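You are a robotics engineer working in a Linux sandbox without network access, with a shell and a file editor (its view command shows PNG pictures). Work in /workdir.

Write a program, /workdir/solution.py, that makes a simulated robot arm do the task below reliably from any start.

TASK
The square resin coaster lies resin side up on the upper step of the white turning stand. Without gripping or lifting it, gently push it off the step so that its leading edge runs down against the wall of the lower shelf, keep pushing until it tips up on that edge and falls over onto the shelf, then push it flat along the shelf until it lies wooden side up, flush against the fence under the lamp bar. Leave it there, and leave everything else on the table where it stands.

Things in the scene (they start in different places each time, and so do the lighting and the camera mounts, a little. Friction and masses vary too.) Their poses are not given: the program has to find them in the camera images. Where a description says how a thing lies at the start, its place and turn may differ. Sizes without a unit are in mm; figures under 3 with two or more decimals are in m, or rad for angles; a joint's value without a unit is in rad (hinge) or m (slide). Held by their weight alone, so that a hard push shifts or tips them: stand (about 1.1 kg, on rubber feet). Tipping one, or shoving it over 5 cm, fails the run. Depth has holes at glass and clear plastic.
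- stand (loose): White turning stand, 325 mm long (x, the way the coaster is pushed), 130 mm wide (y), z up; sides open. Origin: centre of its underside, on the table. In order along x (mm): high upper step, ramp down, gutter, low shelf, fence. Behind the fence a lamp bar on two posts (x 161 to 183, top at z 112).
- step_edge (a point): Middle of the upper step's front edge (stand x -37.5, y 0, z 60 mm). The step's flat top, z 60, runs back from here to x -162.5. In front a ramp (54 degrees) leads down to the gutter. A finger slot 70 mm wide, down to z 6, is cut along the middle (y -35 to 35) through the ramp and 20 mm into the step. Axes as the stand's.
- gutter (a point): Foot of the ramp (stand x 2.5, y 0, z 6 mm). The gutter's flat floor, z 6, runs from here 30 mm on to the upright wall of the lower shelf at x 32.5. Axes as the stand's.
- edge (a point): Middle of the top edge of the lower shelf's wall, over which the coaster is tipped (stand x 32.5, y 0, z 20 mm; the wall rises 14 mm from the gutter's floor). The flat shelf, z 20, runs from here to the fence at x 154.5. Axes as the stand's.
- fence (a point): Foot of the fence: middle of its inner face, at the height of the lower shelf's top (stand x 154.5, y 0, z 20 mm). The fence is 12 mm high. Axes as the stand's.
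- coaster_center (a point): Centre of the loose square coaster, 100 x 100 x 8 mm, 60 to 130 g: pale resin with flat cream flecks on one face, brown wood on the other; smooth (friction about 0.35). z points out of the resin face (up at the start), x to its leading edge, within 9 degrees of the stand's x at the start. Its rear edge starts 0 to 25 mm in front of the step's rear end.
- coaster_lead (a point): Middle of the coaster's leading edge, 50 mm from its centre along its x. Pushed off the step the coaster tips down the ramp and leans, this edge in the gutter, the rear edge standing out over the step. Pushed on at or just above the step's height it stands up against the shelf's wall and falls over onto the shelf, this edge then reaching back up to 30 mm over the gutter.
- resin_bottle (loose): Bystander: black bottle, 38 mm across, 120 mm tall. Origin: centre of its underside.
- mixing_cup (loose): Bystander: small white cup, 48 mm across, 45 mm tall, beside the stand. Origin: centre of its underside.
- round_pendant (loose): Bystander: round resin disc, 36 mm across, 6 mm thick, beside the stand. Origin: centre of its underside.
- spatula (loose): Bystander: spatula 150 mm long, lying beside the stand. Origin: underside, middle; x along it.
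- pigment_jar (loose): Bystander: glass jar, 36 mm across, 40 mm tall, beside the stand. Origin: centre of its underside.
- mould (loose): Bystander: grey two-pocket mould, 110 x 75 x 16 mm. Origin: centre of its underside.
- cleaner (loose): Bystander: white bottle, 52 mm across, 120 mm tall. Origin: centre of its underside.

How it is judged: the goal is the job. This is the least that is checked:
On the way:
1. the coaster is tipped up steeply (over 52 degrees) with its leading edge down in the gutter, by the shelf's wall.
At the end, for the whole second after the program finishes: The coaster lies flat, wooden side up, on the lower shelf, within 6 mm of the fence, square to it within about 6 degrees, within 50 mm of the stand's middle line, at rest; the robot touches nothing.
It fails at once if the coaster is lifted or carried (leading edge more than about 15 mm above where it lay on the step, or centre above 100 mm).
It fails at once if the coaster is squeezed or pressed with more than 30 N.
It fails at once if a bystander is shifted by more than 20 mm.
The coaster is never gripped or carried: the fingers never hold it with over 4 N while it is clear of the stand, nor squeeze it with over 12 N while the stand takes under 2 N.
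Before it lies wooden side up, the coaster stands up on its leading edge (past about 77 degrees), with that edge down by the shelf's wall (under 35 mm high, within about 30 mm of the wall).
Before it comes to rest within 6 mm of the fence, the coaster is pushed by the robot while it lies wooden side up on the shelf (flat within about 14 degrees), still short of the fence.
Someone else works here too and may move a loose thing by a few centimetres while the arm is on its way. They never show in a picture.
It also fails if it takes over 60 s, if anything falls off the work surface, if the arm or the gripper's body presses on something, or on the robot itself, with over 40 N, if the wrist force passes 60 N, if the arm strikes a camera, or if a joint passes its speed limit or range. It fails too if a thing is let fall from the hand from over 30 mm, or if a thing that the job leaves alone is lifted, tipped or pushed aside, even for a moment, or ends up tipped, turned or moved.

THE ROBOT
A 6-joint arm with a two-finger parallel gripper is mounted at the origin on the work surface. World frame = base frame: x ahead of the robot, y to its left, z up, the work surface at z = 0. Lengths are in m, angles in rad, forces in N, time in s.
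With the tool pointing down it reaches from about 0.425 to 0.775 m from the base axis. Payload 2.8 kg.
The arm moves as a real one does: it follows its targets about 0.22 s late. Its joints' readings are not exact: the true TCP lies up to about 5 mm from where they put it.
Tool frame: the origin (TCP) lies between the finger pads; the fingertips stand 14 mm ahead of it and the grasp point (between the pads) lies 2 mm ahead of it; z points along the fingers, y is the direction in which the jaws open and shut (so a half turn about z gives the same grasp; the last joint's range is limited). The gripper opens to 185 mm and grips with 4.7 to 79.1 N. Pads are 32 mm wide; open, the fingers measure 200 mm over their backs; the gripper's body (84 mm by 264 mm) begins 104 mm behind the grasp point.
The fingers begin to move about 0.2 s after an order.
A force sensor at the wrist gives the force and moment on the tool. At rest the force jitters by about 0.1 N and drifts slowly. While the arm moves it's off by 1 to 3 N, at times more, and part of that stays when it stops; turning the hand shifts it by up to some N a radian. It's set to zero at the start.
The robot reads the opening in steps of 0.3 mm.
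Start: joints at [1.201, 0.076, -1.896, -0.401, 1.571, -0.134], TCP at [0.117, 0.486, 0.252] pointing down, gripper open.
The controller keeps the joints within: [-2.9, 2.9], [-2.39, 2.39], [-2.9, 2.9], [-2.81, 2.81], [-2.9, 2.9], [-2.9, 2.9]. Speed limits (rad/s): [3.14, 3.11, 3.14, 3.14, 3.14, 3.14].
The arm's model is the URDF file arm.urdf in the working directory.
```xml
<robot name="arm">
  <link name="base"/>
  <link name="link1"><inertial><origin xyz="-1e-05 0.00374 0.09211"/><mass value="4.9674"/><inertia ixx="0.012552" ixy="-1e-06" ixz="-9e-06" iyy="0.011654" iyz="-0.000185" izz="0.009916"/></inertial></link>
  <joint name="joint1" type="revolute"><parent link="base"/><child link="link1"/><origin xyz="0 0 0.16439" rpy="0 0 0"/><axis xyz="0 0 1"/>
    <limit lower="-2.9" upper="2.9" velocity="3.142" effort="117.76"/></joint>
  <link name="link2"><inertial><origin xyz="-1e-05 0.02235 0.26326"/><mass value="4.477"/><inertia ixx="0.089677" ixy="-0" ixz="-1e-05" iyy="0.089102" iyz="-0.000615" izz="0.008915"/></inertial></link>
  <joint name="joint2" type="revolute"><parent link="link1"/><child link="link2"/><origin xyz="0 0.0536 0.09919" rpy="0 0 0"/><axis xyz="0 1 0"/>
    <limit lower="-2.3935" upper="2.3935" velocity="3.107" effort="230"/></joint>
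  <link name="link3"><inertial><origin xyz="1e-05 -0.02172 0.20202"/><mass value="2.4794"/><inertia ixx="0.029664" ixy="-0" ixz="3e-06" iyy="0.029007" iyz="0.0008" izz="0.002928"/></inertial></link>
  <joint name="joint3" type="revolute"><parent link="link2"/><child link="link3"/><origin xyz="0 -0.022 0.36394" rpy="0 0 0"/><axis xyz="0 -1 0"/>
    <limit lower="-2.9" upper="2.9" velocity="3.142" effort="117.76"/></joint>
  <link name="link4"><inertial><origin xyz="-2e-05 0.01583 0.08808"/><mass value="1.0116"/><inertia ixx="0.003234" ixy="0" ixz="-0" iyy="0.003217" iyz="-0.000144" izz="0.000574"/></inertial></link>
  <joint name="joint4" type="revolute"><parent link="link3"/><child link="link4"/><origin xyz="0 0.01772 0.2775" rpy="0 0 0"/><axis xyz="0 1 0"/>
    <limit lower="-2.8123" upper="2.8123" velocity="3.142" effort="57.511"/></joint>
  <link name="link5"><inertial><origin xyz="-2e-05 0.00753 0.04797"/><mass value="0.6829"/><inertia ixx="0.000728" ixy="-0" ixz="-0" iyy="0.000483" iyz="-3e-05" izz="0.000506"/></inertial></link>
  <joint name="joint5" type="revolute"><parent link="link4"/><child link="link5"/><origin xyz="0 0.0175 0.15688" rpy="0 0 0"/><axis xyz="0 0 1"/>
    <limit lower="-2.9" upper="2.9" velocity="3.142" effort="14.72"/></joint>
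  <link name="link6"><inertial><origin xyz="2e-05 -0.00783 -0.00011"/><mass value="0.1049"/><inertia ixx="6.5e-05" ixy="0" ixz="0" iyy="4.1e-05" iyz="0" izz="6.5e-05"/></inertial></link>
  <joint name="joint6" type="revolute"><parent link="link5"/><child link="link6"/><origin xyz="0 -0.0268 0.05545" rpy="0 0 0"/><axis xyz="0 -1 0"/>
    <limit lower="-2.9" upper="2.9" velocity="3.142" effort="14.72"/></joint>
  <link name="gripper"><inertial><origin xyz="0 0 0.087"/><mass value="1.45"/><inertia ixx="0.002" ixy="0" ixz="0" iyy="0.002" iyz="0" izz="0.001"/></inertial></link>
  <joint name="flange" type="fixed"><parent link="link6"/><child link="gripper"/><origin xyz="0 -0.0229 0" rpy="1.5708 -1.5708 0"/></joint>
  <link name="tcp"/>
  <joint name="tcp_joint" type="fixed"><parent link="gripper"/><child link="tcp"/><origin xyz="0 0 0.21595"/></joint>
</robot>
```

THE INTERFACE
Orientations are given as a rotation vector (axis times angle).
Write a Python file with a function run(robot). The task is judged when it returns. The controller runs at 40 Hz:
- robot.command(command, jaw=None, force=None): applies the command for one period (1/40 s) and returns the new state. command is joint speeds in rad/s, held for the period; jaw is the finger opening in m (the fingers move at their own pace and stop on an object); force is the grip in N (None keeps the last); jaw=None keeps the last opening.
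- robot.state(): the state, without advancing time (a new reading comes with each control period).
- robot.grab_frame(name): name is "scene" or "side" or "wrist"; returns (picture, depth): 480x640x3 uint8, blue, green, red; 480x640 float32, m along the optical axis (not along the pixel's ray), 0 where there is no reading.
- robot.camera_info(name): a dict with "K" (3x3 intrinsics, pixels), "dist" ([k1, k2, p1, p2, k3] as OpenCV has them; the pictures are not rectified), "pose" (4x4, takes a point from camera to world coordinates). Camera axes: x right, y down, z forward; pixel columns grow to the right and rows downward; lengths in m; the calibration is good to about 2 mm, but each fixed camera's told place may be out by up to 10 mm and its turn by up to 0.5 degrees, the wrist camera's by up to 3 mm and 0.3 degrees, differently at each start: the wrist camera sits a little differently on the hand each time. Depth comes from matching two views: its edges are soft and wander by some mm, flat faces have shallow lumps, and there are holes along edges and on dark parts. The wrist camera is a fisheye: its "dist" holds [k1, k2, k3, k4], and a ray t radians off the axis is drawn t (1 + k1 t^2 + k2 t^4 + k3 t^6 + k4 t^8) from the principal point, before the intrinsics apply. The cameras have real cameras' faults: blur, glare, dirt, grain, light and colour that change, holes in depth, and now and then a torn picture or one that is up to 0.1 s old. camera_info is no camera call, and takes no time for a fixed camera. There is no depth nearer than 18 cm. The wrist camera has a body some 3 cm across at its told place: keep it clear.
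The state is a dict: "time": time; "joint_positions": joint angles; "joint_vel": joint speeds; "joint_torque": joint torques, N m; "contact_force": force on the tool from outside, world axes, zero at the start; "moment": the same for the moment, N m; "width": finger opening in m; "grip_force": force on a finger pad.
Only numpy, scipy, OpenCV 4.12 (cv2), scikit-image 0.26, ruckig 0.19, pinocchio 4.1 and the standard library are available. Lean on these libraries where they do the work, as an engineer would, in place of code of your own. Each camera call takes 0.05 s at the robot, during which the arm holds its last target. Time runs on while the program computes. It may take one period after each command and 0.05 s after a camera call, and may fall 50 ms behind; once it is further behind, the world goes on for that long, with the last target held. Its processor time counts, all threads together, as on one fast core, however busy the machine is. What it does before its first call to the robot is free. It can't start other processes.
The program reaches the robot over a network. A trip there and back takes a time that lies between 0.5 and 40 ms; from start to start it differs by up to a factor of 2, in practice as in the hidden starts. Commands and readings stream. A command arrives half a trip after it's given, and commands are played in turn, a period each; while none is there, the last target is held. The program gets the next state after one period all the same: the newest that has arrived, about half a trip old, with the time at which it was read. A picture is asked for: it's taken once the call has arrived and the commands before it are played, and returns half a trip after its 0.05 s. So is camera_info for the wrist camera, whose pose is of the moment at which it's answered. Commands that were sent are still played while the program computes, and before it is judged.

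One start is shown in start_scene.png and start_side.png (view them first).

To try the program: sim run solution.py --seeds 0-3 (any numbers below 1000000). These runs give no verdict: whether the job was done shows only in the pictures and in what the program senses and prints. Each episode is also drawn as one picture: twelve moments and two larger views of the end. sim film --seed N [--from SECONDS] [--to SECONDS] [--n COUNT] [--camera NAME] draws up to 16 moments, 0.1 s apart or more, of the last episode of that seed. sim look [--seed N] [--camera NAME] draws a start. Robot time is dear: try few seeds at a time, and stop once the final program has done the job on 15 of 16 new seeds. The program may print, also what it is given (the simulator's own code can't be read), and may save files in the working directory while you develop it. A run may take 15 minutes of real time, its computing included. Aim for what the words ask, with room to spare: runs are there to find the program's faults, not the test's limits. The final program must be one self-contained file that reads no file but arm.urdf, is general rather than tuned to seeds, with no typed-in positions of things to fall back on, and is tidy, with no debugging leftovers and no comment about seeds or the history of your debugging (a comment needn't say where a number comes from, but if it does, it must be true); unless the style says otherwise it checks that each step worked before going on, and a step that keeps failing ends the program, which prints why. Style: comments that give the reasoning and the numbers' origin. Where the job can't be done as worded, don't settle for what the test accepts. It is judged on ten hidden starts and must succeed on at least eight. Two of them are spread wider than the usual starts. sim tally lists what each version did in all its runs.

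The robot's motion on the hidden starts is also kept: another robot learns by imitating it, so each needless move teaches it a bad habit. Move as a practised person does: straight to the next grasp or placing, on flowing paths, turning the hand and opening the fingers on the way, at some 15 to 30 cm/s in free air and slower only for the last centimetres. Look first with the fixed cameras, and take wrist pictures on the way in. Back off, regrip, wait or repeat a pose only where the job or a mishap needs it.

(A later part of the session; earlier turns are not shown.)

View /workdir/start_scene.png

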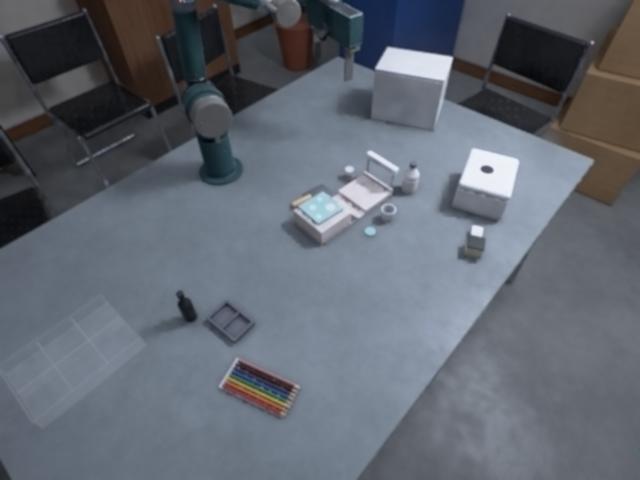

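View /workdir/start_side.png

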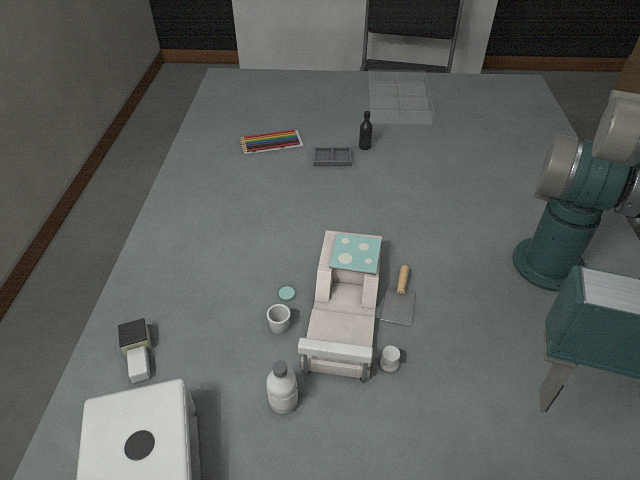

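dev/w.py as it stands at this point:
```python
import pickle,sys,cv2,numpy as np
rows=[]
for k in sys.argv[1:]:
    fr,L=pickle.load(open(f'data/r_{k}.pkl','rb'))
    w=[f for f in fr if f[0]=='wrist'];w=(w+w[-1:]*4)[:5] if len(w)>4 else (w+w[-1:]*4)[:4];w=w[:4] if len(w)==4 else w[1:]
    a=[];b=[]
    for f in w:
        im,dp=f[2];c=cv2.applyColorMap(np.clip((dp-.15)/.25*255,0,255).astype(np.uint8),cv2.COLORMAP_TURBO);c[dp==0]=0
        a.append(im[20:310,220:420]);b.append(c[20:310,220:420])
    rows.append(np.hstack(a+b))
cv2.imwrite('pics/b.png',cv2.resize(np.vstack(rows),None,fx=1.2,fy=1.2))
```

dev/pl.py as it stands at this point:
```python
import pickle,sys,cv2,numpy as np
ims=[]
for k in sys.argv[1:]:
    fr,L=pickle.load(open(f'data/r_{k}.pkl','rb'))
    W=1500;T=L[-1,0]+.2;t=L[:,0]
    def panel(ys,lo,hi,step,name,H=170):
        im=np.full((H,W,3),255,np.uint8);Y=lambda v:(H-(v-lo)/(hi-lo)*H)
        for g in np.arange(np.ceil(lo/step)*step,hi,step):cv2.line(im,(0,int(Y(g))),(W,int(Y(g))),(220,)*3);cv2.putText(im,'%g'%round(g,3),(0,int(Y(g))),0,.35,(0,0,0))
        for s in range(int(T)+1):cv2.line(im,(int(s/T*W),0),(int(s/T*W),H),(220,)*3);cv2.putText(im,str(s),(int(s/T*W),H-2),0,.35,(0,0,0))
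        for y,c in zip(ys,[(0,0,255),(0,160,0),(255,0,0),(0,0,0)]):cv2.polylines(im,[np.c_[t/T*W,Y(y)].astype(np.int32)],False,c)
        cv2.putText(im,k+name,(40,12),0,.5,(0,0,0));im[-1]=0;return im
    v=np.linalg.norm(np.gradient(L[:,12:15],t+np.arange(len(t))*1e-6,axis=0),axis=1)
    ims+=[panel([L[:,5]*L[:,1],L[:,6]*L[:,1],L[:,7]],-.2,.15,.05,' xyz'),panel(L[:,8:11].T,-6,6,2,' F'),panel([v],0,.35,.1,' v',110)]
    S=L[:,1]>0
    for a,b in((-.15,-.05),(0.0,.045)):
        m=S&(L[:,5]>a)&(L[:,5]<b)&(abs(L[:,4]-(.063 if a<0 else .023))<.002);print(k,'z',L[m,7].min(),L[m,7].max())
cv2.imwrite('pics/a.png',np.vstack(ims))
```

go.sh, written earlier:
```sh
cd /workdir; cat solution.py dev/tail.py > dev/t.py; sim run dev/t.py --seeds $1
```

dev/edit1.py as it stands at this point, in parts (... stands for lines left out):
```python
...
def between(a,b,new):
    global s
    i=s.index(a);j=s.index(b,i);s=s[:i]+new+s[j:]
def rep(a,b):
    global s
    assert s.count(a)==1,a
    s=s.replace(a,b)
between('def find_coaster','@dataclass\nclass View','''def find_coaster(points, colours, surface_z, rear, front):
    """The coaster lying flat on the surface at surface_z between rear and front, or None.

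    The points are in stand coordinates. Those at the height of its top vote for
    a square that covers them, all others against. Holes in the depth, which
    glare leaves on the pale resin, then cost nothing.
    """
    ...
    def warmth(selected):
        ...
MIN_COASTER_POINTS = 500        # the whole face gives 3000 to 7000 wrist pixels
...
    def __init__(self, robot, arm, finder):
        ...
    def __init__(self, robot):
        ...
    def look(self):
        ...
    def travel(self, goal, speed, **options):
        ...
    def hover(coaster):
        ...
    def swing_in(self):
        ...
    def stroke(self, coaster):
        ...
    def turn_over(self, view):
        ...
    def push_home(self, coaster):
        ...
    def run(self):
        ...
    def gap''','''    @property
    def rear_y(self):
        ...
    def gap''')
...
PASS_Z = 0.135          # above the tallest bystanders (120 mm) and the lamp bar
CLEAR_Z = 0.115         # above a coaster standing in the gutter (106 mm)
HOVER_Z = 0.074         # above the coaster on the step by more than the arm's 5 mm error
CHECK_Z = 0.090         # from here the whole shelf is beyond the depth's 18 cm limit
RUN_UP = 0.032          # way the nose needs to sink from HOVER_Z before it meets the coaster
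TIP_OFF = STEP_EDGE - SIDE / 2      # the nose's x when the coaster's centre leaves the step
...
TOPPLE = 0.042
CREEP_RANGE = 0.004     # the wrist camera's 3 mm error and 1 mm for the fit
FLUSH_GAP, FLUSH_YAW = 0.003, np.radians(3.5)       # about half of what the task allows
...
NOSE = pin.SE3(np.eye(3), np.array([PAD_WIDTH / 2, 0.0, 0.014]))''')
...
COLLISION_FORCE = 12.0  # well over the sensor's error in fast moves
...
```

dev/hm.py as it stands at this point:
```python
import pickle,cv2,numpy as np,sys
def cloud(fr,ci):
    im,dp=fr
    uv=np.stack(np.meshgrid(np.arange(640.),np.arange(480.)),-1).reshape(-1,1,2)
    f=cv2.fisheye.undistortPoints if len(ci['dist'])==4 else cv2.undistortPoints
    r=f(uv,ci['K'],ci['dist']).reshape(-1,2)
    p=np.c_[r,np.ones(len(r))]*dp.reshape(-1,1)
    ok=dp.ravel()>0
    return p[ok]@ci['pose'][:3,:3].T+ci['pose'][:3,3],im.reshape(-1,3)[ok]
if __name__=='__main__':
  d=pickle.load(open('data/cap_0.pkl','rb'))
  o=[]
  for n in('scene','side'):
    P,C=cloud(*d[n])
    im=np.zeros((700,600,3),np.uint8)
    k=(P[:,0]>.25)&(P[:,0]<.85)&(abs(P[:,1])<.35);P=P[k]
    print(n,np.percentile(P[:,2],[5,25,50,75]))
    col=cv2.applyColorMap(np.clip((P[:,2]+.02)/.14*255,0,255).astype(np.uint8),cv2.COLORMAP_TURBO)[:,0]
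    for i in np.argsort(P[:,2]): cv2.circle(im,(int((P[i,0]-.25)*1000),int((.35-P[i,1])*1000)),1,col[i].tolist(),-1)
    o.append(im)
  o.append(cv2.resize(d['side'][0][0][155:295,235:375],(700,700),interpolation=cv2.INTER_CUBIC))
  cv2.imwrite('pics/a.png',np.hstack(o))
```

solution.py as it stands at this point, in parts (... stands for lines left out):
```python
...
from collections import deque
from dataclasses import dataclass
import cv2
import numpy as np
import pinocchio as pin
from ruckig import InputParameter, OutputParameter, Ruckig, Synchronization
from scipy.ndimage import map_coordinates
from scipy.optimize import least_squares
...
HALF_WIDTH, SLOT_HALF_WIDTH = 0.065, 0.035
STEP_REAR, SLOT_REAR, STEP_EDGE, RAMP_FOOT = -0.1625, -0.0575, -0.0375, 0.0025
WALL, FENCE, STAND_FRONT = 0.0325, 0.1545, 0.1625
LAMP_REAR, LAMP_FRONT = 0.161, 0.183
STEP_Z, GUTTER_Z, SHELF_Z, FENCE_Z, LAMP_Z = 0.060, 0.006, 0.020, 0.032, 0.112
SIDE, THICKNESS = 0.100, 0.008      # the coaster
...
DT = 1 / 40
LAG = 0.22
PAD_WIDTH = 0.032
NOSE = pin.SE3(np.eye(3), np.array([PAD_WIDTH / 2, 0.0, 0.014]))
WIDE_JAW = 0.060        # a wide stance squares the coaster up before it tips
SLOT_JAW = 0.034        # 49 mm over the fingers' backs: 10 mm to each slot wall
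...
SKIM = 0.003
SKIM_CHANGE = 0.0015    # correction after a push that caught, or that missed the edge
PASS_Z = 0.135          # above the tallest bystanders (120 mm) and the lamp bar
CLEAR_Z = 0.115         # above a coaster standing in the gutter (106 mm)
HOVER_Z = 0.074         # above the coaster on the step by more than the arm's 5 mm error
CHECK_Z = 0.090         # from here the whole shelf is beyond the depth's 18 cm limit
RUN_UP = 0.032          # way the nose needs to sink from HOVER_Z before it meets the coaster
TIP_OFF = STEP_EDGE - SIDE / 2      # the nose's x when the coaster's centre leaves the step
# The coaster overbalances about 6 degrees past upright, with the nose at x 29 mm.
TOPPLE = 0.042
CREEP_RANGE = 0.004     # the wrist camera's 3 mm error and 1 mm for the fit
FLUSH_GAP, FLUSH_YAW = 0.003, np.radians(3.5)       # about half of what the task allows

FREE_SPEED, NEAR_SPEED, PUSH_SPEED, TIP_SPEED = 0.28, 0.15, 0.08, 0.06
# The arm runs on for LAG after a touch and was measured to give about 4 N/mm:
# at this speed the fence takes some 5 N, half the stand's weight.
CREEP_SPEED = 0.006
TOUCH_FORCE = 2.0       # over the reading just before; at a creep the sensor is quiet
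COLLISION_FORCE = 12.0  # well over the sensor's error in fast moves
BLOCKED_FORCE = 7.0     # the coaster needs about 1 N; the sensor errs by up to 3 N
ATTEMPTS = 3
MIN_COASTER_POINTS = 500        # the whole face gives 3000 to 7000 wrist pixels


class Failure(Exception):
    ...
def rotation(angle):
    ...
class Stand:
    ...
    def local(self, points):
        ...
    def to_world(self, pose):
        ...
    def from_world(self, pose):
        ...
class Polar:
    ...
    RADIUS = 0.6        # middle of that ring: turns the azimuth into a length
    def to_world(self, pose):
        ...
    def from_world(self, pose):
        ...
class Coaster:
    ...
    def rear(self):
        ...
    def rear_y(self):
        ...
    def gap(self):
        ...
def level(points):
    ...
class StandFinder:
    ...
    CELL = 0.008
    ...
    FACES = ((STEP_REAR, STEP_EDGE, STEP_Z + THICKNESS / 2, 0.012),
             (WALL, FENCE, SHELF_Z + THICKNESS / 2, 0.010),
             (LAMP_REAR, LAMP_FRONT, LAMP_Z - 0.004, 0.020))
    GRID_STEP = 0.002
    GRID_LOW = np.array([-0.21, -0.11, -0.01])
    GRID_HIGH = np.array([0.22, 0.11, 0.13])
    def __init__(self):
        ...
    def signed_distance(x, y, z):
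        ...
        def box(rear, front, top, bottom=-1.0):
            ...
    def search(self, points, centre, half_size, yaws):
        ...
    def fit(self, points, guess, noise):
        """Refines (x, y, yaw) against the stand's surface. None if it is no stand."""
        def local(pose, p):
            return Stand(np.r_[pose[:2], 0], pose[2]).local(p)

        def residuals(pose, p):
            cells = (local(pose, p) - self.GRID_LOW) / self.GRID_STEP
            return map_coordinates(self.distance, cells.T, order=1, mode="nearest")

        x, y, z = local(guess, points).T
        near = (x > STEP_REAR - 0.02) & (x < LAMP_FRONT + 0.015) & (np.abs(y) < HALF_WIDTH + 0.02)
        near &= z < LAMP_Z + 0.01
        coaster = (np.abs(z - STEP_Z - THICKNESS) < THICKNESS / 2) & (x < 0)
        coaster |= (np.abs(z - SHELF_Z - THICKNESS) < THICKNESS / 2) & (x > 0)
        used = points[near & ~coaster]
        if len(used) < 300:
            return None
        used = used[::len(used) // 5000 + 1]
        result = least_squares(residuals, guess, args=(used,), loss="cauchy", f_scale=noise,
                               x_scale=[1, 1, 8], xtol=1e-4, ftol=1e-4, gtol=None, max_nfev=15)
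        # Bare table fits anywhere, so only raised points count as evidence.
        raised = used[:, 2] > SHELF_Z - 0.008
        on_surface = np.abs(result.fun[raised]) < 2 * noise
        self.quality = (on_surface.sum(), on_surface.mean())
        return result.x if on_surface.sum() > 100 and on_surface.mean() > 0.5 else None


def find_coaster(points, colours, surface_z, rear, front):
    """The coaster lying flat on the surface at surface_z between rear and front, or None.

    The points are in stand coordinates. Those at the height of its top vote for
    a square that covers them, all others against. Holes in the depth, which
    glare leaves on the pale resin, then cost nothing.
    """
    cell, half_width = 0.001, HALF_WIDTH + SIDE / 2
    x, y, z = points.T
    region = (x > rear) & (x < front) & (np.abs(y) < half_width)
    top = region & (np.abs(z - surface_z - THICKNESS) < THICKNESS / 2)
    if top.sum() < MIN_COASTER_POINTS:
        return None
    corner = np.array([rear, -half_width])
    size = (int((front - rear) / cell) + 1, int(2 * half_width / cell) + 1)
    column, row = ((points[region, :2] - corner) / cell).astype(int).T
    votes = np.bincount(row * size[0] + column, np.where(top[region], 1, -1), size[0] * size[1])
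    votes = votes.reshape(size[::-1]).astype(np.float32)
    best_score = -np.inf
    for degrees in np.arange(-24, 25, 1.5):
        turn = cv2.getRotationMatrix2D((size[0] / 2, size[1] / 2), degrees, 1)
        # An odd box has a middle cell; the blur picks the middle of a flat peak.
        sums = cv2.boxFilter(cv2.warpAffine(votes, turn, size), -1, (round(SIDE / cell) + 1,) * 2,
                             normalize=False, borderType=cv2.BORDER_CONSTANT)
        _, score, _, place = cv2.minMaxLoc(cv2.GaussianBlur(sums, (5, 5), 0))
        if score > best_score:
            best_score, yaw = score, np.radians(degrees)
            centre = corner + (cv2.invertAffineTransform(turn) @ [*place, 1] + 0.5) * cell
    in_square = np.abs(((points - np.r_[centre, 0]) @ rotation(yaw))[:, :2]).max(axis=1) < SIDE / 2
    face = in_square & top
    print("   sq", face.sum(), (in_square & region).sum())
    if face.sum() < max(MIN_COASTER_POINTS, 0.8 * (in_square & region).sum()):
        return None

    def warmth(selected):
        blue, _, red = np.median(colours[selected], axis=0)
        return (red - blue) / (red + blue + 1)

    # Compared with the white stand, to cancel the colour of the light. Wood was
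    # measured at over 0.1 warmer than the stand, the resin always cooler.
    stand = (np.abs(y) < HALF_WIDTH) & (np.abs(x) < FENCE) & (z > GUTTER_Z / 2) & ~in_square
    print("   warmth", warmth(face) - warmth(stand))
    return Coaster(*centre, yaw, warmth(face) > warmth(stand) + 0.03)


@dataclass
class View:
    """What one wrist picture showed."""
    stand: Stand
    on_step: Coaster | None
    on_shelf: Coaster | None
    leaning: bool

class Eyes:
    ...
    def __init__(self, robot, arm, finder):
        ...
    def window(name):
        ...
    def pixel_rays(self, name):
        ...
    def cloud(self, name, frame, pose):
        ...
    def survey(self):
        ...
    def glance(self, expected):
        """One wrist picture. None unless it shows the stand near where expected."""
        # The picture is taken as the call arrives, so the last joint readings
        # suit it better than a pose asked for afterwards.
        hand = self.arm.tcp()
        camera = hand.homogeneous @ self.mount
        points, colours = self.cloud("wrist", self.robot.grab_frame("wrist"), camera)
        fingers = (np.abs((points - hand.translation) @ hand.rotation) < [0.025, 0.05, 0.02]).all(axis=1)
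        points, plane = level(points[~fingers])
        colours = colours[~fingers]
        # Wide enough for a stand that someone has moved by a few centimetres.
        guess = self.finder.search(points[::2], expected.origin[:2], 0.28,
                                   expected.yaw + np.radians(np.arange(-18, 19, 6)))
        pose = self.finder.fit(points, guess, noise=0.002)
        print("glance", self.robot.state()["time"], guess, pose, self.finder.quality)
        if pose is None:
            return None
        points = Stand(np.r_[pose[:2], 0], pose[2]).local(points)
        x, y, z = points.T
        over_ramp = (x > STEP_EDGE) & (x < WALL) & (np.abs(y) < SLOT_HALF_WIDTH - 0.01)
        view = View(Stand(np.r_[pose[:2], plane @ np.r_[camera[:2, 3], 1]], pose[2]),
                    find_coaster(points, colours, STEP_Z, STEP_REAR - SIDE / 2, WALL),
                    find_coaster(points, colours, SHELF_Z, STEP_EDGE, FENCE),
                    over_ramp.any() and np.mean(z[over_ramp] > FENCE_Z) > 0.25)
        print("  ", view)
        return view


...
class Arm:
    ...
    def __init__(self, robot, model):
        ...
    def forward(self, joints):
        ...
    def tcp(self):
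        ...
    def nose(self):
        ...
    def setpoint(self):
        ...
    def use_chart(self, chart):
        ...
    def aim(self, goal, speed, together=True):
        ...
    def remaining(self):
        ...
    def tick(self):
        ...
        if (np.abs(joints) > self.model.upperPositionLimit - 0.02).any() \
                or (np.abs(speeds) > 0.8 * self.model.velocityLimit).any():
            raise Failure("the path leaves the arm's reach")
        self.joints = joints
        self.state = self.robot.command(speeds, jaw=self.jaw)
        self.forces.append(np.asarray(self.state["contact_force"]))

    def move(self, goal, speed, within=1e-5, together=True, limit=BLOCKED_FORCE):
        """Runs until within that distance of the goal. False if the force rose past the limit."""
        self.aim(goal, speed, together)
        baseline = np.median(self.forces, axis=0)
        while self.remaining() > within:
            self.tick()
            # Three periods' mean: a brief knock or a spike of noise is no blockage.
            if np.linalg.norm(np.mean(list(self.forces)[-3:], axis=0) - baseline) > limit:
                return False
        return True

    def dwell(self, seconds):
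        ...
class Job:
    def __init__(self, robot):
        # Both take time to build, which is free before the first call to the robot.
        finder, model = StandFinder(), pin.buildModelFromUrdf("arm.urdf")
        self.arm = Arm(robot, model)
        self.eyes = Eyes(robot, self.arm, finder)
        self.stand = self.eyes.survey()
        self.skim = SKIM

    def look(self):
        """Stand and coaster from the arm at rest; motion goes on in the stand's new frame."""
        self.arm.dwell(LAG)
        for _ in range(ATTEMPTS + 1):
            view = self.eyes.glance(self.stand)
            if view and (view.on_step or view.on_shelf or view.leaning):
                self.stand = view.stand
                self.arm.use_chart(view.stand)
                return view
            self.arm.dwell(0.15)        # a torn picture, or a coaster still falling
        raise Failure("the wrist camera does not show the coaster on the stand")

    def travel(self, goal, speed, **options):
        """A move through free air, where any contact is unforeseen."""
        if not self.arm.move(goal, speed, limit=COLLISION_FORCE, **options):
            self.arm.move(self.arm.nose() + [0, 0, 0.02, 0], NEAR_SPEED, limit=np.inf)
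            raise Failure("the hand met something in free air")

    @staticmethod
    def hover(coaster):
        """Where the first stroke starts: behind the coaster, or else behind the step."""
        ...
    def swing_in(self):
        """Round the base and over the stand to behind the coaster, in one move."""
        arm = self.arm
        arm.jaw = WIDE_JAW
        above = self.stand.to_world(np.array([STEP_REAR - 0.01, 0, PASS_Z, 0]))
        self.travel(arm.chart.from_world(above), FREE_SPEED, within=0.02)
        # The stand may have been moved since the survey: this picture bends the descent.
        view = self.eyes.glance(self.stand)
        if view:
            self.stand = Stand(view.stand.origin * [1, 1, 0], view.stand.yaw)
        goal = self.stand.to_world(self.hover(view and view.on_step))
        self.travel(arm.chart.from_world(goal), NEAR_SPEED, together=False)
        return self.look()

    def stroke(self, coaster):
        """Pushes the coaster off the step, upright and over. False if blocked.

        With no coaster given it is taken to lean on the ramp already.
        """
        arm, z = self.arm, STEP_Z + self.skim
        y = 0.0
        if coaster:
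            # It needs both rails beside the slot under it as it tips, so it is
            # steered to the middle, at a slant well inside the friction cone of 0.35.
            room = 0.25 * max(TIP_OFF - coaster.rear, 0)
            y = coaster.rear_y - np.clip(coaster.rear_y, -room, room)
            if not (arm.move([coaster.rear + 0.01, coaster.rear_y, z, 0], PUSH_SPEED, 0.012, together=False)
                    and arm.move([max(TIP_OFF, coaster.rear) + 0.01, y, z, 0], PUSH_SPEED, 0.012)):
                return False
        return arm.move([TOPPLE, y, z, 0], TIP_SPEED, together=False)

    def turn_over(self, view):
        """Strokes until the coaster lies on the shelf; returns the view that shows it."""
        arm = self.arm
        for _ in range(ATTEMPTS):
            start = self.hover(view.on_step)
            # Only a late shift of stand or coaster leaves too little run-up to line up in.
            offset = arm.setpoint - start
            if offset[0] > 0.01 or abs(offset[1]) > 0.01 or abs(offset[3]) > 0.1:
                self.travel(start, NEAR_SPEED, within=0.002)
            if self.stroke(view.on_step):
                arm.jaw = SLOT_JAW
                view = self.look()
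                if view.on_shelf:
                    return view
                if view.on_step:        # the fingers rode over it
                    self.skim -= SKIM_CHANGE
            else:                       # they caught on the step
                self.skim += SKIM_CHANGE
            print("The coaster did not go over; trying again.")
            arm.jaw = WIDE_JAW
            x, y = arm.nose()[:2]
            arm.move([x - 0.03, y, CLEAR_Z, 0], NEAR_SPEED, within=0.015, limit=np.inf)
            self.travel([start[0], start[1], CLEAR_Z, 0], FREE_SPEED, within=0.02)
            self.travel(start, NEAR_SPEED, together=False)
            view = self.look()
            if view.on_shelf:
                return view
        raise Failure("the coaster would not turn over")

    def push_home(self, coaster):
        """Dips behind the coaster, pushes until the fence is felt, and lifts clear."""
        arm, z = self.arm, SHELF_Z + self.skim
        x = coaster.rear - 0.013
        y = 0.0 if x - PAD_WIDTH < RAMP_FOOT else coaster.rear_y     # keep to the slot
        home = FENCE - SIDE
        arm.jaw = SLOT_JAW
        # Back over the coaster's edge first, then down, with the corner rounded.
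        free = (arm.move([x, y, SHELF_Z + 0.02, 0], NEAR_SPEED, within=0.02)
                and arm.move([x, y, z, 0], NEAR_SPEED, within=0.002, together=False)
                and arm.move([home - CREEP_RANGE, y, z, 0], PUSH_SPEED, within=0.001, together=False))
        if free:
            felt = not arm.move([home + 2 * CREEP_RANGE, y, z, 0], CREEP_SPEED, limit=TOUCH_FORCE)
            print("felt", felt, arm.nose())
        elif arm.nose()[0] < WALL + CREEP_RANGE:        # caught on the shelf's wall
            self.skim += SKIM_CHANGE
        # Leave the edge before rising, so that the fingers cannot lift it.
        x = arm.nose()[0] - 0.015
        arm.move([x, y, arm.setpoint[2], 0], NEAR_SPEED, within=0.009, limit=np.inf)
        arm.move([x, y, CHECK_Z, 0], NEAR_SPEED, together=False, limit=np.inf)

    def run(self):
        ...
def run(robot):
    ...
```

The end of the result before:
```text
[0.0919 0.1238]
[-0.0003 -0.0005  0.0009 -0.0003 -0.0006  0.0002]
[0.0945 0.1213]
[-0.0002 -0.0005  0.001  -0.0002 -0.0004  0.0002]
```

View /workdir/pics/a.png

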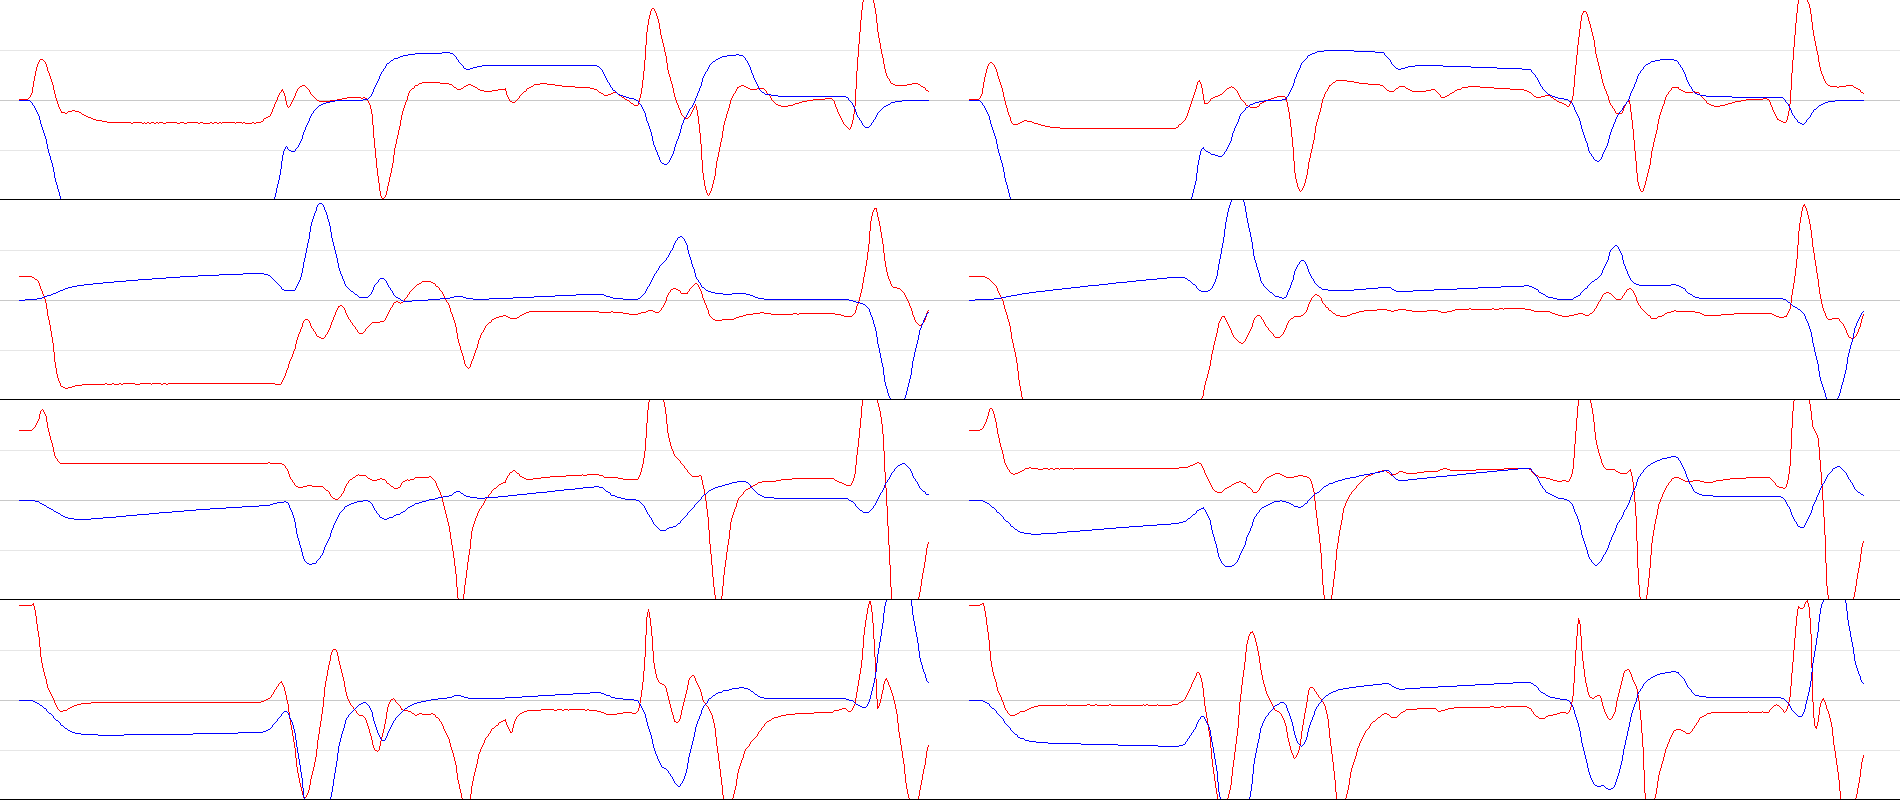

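```bash
cd /workdir; cat > dev/st.py <<'E'
import pickle,sys,numpy as np
np.set_printoptions(precision=1,suppress=True,linewidth=200)
for k in sys.argv[1:]:
    fr,L=pickle.load(open(f'data/r_{k}.pkl','rb'));S=L[L[:,1]>0];zw=(S[:,14]-.014+.0006)*1e3
    m=np.where((S[:,5]>-.06)&(S[:,5]<-.03)&(S[:,7]<.085)&(S[:,7]>.055))[0];i=m[S[m,8].argmin()]
    a=(S[:,5]>-.1625)&(S[:,5]<-.05)&(S[:,4]<.066);b=(S[:,5]>.025)&(S[:,4]<.026)&(S[:,2]>S[:,5]-.001)
    print(k,'x %.1f'%(S[i,5]*1e3),'Fx',S[i-1:i+8,8],'ratio %.2f'%(-S[i:i+5,10].sum()/S[i:i+5,8].sum()),'| true z step %.1f..%.1f shelf %.1f..%.1f'%(zw[a].min(),zw[a].max(),zw[b].min(),zw[b].max()),'fence %.1f'%S[b,8].min())
E
python dev/st.py 34322 50801 48331 84545 83131 57214
```

```text
34322 x -46.3 Fx [-1.6 -5.1 -3.2 -2.2 -1.8 -1.6 -1.4 -0.9 -1.3] ratio 0.73 | true z step 61.5..64.9 shelf 23.3..23.7 fence -4.8
50801 x -45.5 Fx [-0.3 -5.  -2.6 -3.4 -2.3 -2.  -1.9 -1.  -1.2] ratio 0.43 | true z step 61.7..65.4 shelf 23.5..23.7 fence -5.1
48331 x -48.7 Fx [-0.4 -4.2 -3.3 -2.9 -2.8 -2.5 -1.6 -1.6 -1.2] ratio 0.59 | true z step 60.0..62.8 shelf 22.2..22.4 fence -5.8
84545 x -51.0 Fx [-0.7 -4.6 -2.4 -2.3 -2.1 -2.6 -2.  -1.6 -1.2] ratio 0.53 | true z step 60.2..61.9 shelf 21.5..21.8 fence -5.5
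83131 x -47.1 Fx [-0.1 -4.  -1.9 -2.2 -1.3 -1.9 -1.5 -0.7 -0.4] ratio 0.78 | true z step 65.6..67.5 shelf 26.1..26.6 fence -5.5
57214 x -48.2 Fx [-0.6 -3.2 -1.4 -1.8 -1.  -0.8 -1.  -0.6 -0.7] ratio 0.75 | true z step 62.1..64.2 shelf 23.5..23.8 fence -5.4
```

```bash
cd /workdir; cat > dev/edit2.py <<'E'
import re
exec(open('dev/edit1.py').read().split("between('def find_coaster'")[0])
s=re.sub(r'^ *print\("(   sq|   warmth|survey|glance|  ",|felt).*\n','',s,flags=re.M)
rep('        self.quality = (on_surface.sum(), on_surface.mean())\n','')
between('        view = View(Stand','\n\n# ----','''        # Touch tests found the joint readings good to 1 mm in height, better than
        # this camera. So the table stays at z = 0 as far as the camera's error allows.
        seen_z = plane @ np.r_[camera[:2, 3], 1]
        table_z = np.clip(0, seen_z - WRIST_CAMERA_ERROR, seen_z + WRIST_CAMERA_ERROR)
        return View(stand=Stand(np.r_[pose[:2], table_z], pose[2]),
                    on_step=find_coaster(points, colours, STEP_Z, STEP_REAR - SIDE / 2, WALL),
                    on_shelf=find_coaster(points, colours, SHELF_Z, STEP_EDGE, FENCE),
                    over_gutter=over_gutter.any() and np.mean(z[over_gutter] > FENCE_Z) > 0.25)
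''')
rep('over_ramp = (x','over_gutter = (x')
rep('    leaning: bool\n','    over_gutter: bool       # something is high over slot and gutter: a leaning coaster\n')
between('    def look(self)','    def travel','''    def look(self):
        """Stand and coaster from the arm at rest; motion goes on in the stand's new frame."""
        self.arm.dwell(LAG)
        for _ in range(ATTEMPTS):
            view = self.eyes.glance(self.stand)
            if view and (view.on_step or view.on_shelf):
                break
            self.arm.dwell(0.15)        # a faulty picture, or a coaster still falling
        else:
            if not (view and view.over_gutter):
                raise Failure("the wrist camera does not show the coaster on the stand")
        self.stand = view.stand
        self.arm.use_chart(view.stand)
        return view

''')
rep('''            self.stand = Stand(view.stand.origin * [1, 1, 0], view.stand.yaw)
''','''            # Its height is not used: in motion a late picture would falsify it.
            self.stand = Stand(view.stand.origin * [1, 1, 0], view.stand.yaw)
''')
between('        arm, z = self.arm, STEP_Z + self.skim','    def turn_over','''        y, z = 0.0, STEP_Z + self.skim
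        legs = []       # (x at which the leg ends, y, z, speeds, force limit)
        if coaster:
            # It needs both rails beside the slot under it as it tips, so it is
            # steered to the middle, at a slant well inside a friction cone of 0.35.
            way = max(TIP_OFF - coaster.rear, 0.001)
            slant = np.clip(coaster.rear_y / way, -0.25, 0.25)
            y = coaster.rear_y - slant * way
            steering = PUSH_SPEED * np.array([1, max(abs(slant), 0.02), 1])
            legs += [(coaster.rear, coaster.rear_y, z, PUSH_SPEED, BLOCKED_FORCE),
                     (TIP_OFF, y, z, steering, BLOCKED_FORCE)]
        # The coaster slides down to the wall and leans there at 40 degrees. Its rear
        # corner must then climb the fingers, whose friction on it (about 0.7, as
        # measured) is close to the tan 40 = 0.84 that would jam it. So the fingers
        # slow down to meet it, and rise with the corner for the first few degrees.
        legs += [(LEAN - 0.006, y, z, TIP_SPEED, BLOCKED_FORCE),
                 (LEAN, y, z, MEET_SPEED, COLLISION_FORCE),
                 (LEAN + 0.015, y, z + SCOOP, MEET_SPEED, COLLISION_FORCE),
                 (np.inf, y, z + SCOOP, TIP_SPEED, COLLISION_FORCE)]
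        return all(self.arm.move([TOPPLE, y, z, 0], speed, together=False, limit=limit, until_x=end)
                   for end, y, z, speed, limit in legs)

''')
between('    def move(self','        self.aim(goal','''    def move(self, goal, speed, within=1e-5, together=True, limit=BLOCKED_FORCE, until_x=np.inf):
        """Runs until within that distance of the goal, or past until_x on the way to it.

        Returns False, with the move still running, once the force changes by more than limit.
        """
''')
rep('while self.remaining() > within:','while self.remaining() > within and self.setpoint[0] < until_x:')
rep('''# The coaster overbalances about 6 degrees past upright, with the nose at x 29 mm.
TOPPLE = 0.042
CREEP_RANGE = 0.004     # the wrist camera's 3 mm error and 1 mm for the fit
''','''LEAN = -0.053           # 3 mm before the rear corner of a coaster leaning against the wall
SCOOP = 0.008           # about what that corner rises in its first 7 degrees
# The coaster overbalances about 6 degrees past upright, with the nose at x 30 mm.
TOPPLE = 0.042
WRIST_CAMERA_ERROR = 0.003
CREEP_RANGE = WRIST_CAMERA_ERROR + 0.001        # 1 mm more for the fit
''')
rep('FREE_SPEED, NEAR_SPEED, PUSH_SPEED, TIP_SPEED = 0.28, 0.15, 0.08, 0.06\n','FREE_SPEED, NEAR_SPEED = 0.28, 0.15\nPUSH_SPEED, TIP_SPEED, MEET_SPEED = 0.08, 0.06, 0.04\n')
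rep('''            felt = not arm.move([home + 2 * CREEP_RANGE, y, z, 0], CREEP_SPEED, limit=TOUCH_FORCE)
''','''            # Ends at the touch, or else well past it; the next picture judges the result.
            arm.move([home + 2 * CREEP_RANGE, y, z, 0], CREEP_SPEED, limit=TOUCH_FORCE)
''')
rep('warmth(stand) + 0.03','warmth(stand) + 0.02')
rep('COLLISION_FORCE = 12.0  # well over the sensor\'s error in fast moves','COLLISION_FORCE = 12.0  # well over the error in fast moves, and the 5 N measured in tipping')
open('solution.py','w').write(s)
E
python dev/edit2.py
cat >> dev/tail.py <<'E'
_g=Eyes.glance;_s=Eyes.survey
def _c(c): return c and '(%.1f %.1f %.1f %d)'%(c.x*1e3,c.y*1e3,np.degrees(c.yaw),c.wood_up)
def glance(self,e):
    v=_g(self,e)
    print('%.2f'%self.robot.state()['time'],v and (np.round(e.local(v.stand.origin)*1e3,1),round(np.degrees(v.stand.yaw-e.yaw),1),'z%.1f'%(v.stand.origin[2]*1e3),_c(v.on_step),_c(v.on_shelf),v.over_gutter));return v
def survey(self):
    v=_s(self);print(v.origin,np.degrees(v.yaw));return v
Eyes.glance=glance;Eyes.survey=survey
E
sh dev/go.sh 8-11 | tee dev/out | cut -c1-200;  python dev/st.py $(grep -o 'rec [0-9]*' dev/out | cut -c5-)
python - <<'E'
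import sys,pickle,numpy as np,cv2;sys.path.insert(0,'dev')
from hm import cloud
d=pickle.load(open('data/cap_0.pkl','rb'));P,_=cloud(*d['scene'])
for n,m in (('lampbox',(P[:,0]>.68)&(P[:,0]<1)&(P[:,1]>.15)&(P[:,1]<.7)&(P[:,2]>.07)),('box',(P[:,0]>.18)&(P[:,0]<.6)&(P[:,1]>.5)&(P[:,1]<1)&(P[:,2]>.07)&(P[:,2]<.24))):print(n,np.percentile(P[m],[1,99],axis=0))
E
```

```text
seed 8: ran (14.97 s, 0.34 s of it while the program computed)
  peaks (forces smoothed over 0.04 s; joint_speed as a share of its limit): {'wrist_N': 5.28, 'joint_speed': 0.19}
  printed:
    [0.6619 0.1422 0.    ] 100.48083956445628
    3.62 (array([ 9.7, -0. ,  0. ]), -0.0, 'z0.0', '(-93.1 -3.4 -1.5 0)', None, False)
    4.77 (array([0.1, 0.3, 0. ]), -0.2, 'z0.0', '(-92.1 -3.4 -1.5 0)', None, False)
    8.82 (array([ 0.4, -1.3,  0. ]), 0.4, 'z0.0', None, '(42.0 -0.5 0.0 1)', False)
    13.62 (array([-1. , -0.4,  0. ]), -0.1, 'z0.0', None, '(106.0 0.5 0.0 1)', False)
    Done: wooden side up, 0 mm from the fence.
    rec 61374
seed 9: ran (15.25 s, 0.33 s of it while the program computed)
  peaks (forces smoothed over 0.04 s; joint_speed as a share of its limit): {'wrist_N': 5.7, 'joint_speed': 0.19}
  printed:
    [ 0.5585 -0.0041  0.    ] 99.05422185419144
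    4.15 (array([-6.3, -2.3,  0. ]), 1.1, 'z0.0', '(-96.3 10.6 7.5 0)', None, False)
    5.28 (array([0.7, 0.7, 0. ]), -0.1, 'z0.0', '(-96.2 9.6 7.5 0)', None, False)
    9.43 (array([-1. , -2.1,  0. ]), 0.3, 'z0.0', None, '(55.0 1.5 0.0 1)', False)
    13.85 (array([-0.7,  0.8,  0. ]), -0.5, 'z0.0', None, '(106.0 3.5 0.0 1)', False)
    Done: wooden side up, 0 mm from the fence.
    rec 51281
seed 10: ran (15.87 s, 0.27 s of it while the program computed)
  peaks (forces smoothed over 0.04 s; joint_speed as a share of its limit): {'wrist_N': 4.34, 'joint_speed': 0.16}
  printed:
    [ 0.5155 -0.0588  0.    ] 77.86026571229259
    4.46 (array([-9.7,  4.6,  0. ]), 0.8, 'z0.0', '(-101.0 -8.8 6.0 0)', None, False)
    5.59 (array([0.3, 0.5, 0. ]), -0.3, 'z0.0', '(-99.9 -9.7 6.0 0)', None, False)
    9.79 (array([-0.8, -1.7,  0. ]), 0.1, 'z0.0', None, '(55.0 -1.5 0.0 1)', False)
    14.52 (array([-0.1, -0.9,  0. ]), 0.4, 'z0.0', None, '(106.0 -1.5 0.0 1)', False)
    Done: wooden side up, 0 mm from the fence.
    rec 58154
seed 11: ran (15.47 s, 0.34 s of it while the program computed)
  peaks (forces smoothed over 0.04 s; joint_speed as a share of its limit): {'wrist_N': 5.69, 'joint_speed': 0.2}
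  printed:
    [0.539  0.0925 0.    ] 74.31871042542028
    3.86 (array([ 2.2,  9.2, -0.1]), 0.0, 'z-0.1', '(-108.1 10.5 -6.0 0)', None, False)
    4.99 (array([0.7, 1. , 0. ]), 0.1, 'z0.0', '(-107.1 10.4 -6.0 0)', None, False)
    9.34 (array([-1.2, -2.7,  0. ]), 0.2, 'z0.0', None, '(55.0 0.5 0.0 1)', False)
    14.12 (array([-0.2,  1. ,  0. ]), -0.5, 'z0.0', None, '(105.0 1.5 0.0 1)', False)
    Done: wooden side up, 0 mm from the fence.
    rec 41841
seed 8 drawn, picture: /workdir/pics/film_14_8.png
seed 9 drawn, picture: /workdir/pics/film_14_9.png
seed 10 drawn, picture: /workdir/pics/film_14_10.png
seed 11 drawn, picture: /workdir/pics/film_14_11.png
4 run
61374 x -45.8 Fx [-2.1 -2.7 -1.6 -2.1 -1.7 -1.7 -1.3 -1.8 -1.7] ratio 0.85 | true z step 61.4..66.4 shelf 23.1..24.4 fence -5.1
51281 x -47.4 Fx [-1.7 -2.7 -2.1 -2.3 -1.6 -1.5 -1.1 -1.2 -0.9] ratio 0.67 | true z step 61.5..64.4 shelf 22.6..24.3 fence -5.8
58154 x -46.1 Fx [-1.5 -2.3 -2.  -0.9 -0.7 -0.5 -0.6 -0.7 -1.2] ratio 0.65 | true z step 62.1..64.3 shelf 23.5..24.5 fence -4.9
41841 x -45.3 Fx [-2.1 -2.2 -1.9 -1.6 -1.6 -1.  -1.1 -1.1 -1.2] ratio 0.66 | true z step 62.9..64.6 shelf 24.2..24.5 fence -5.4
lampbox [[0.69741016 0.38438434 0.07224824]
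 [0.87220517 0.60303986 0.13372498]]
box [[0.20757872 0.62688077 0.0722483 ]
 [0.44658718 0.85300388 0.23973959]]
```

```bash
cd /workdir; python dev/w.py 61374 51281; python dev/pl.py 61374 41841; sim film --seed 8 --from 7.6 --to 9.1 --n 16 --camera wrist; python - <<'E'
import pickle,numpy as np
np.set_printoptions(precision=1,suppress=True,linewidth=200)
fr,L=pickle.load(open('data/r_61374.pkl','rb'));m=(L[:,0]>9)&(L[:,0]<10.4);print((L[m][::2][:,[0,5,6,7,8,10,11]]*[1,1e3,1e3,1e3,1,1,1e3]))
E
```

View /workdir/pics/b.png

View /workdir/pics/a.png

```bash
ls -t /workdir/pics | head -4
```

```text
61374 z 0.06078525632616644 0.06392026206522726
61374 z 0.022498895457739948 0.024085619607750713
41841 z 0.0636612242087311 0.06400602733652268
41841 z 0.02325599775242707 0.024129345942538738
picture: /workdir/pics/part_1_8.png
[[  9.   41.3   0.4  71.9   0.    0.3  34.5]
 [  9.1  41.3   0.4  71.8   0.2   0.2  34.2]
 [  9.1  41.3   0.5  71.5  -0.3   0.4  33.9]
 [  9.2  41.2   0.7  70.9   0.9   0.5  33.9]
 [  9.2  39.9   0.5  70.    1.1  -0.8  33.9]
 [  9.3  36.9  -0.7  69.4   2.1   0.2  33.9]
 [  9.3  32.3  -1.8  68.    0.7   1.8  33.9]
 [  9.4  26.4  -1.9  65.3   0.8   1.3  33.9]
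 [  9.4  19.7  -1.6  61.7   0.3  -1.   33.9]
 [  9.5  12.7  -1.1  57.8   0.3  -1.5  33.9]
 [  9.5   5.7  -0.8  53.9   1.1  -0.4  33.9]
 [  9.6  -0.9  -0.7  50.4   0.    0.5  33.9]
 [  9.6  -6.6  -0.8  47.2  -1.    0.5  33.9]
 [  9.7 -11.3  -0.9  44.1  -1.4   0.3  33.9]
 [  9.7 -14.7  -1.   40.7  -0.7   1.2  33.9]
 [  9.8 -17.1  -0.9  37.2  -0.4   0.7  33.9]
 [  9.8 -18.5  -0.8  33.7  -0.5  -0.1  33.9]
 [  9.9 -19.4  -0.5  30.6  -0.3  -0.2  33.9]
 [  9.9 -19.7  -0.3  28.1   0.2  -0.6  33.9]
 [ 10.  -19.7  -0.3  26.4   0.2  -0.3  33.9]
 [ 10.  -19.7  -0.4  25.4   0.2  -0.2  33.9]
 [ 10.1 -19.6  -0.5  24.9  -0.5   0.1  33.9]
 [ 10.1 -18.2  -0.7  24.7  -0.2  -0.1  33.9]
 [ 10.2 -15.6  -0.9  24.6  -0.1   0.2  33.9]
 [ 10.2 -12.2  -1.   24.5  -0.4  -0.1  33.9]
 [ 10.3  -8.2  -1.   24.4   0.6   0.2  33.9]
 [ 10.3  -4.   -0.9  24.3   0.3  -0.4  33.9]
 [ 10.4   0.3  -0.7  24.1   0.1  -0.3  33.9]]
```

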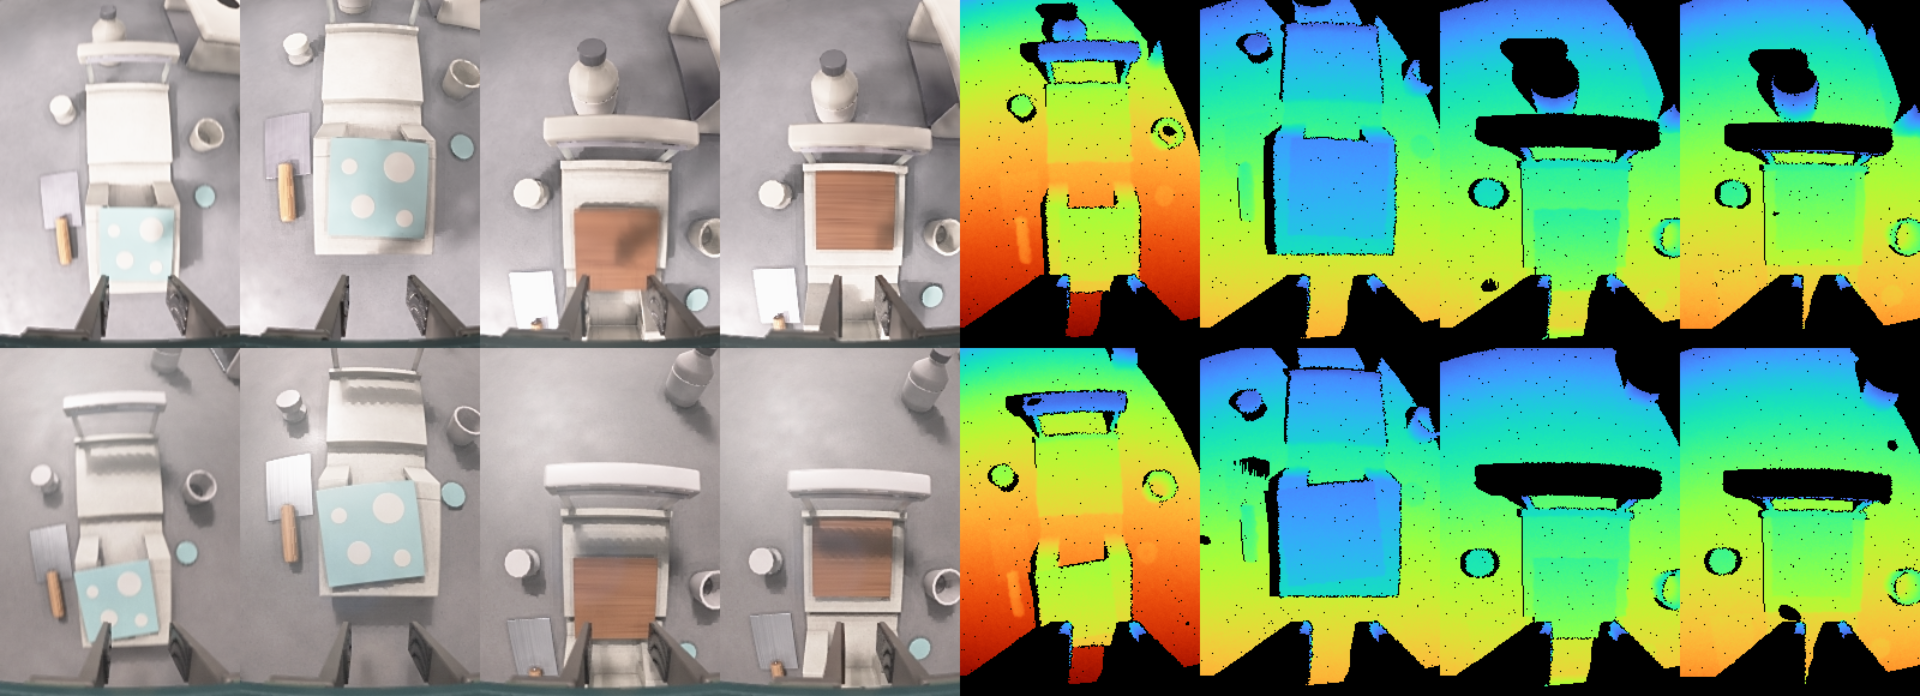

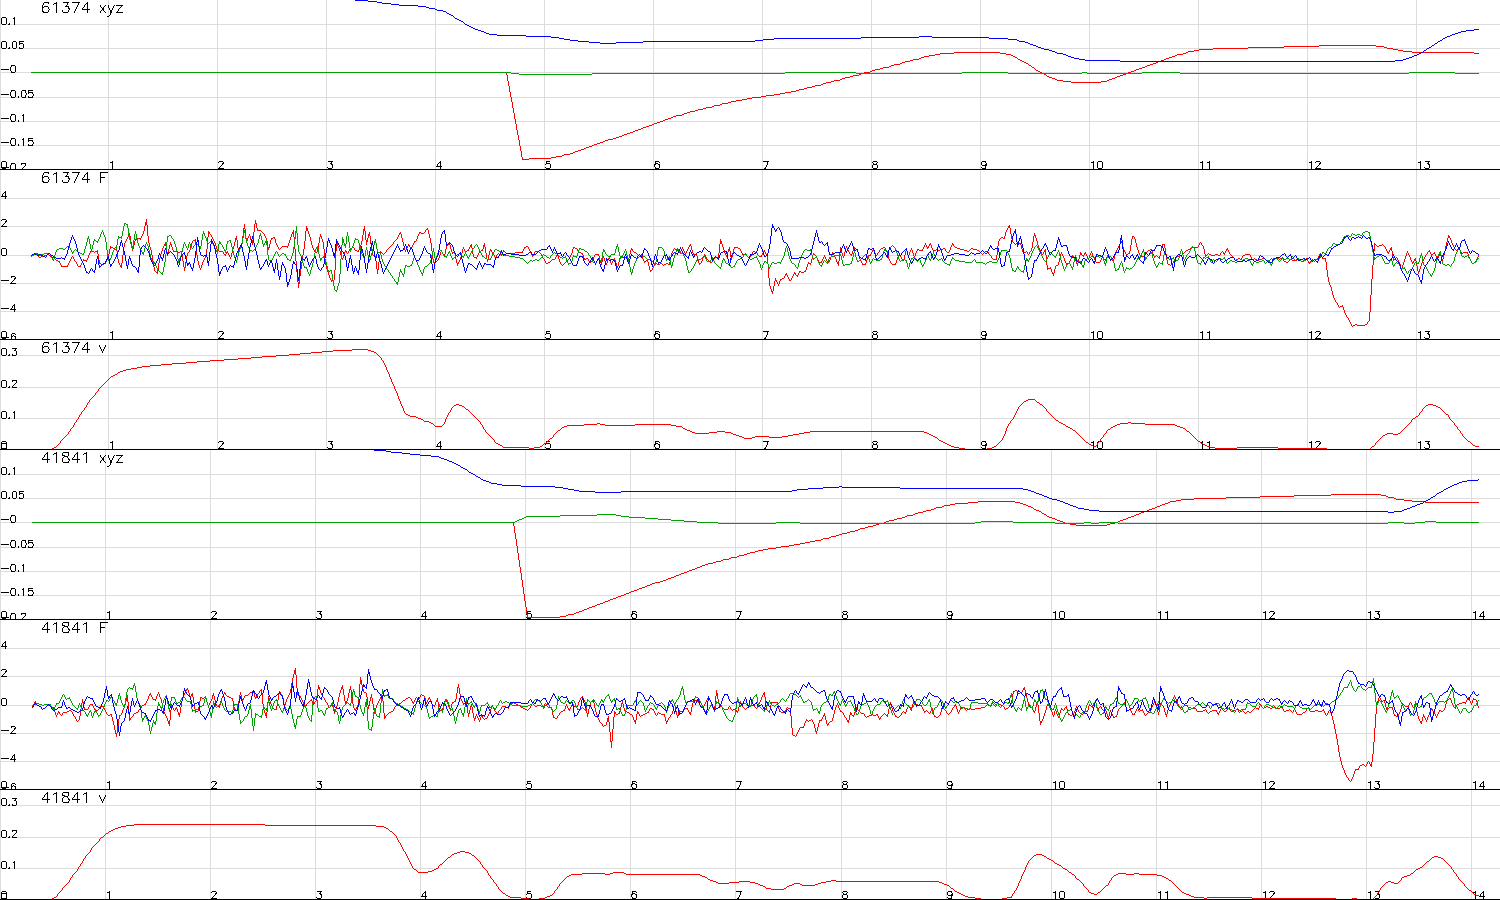

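```text
part_1_8.png
a.png
b.png
film_14_11.png
```

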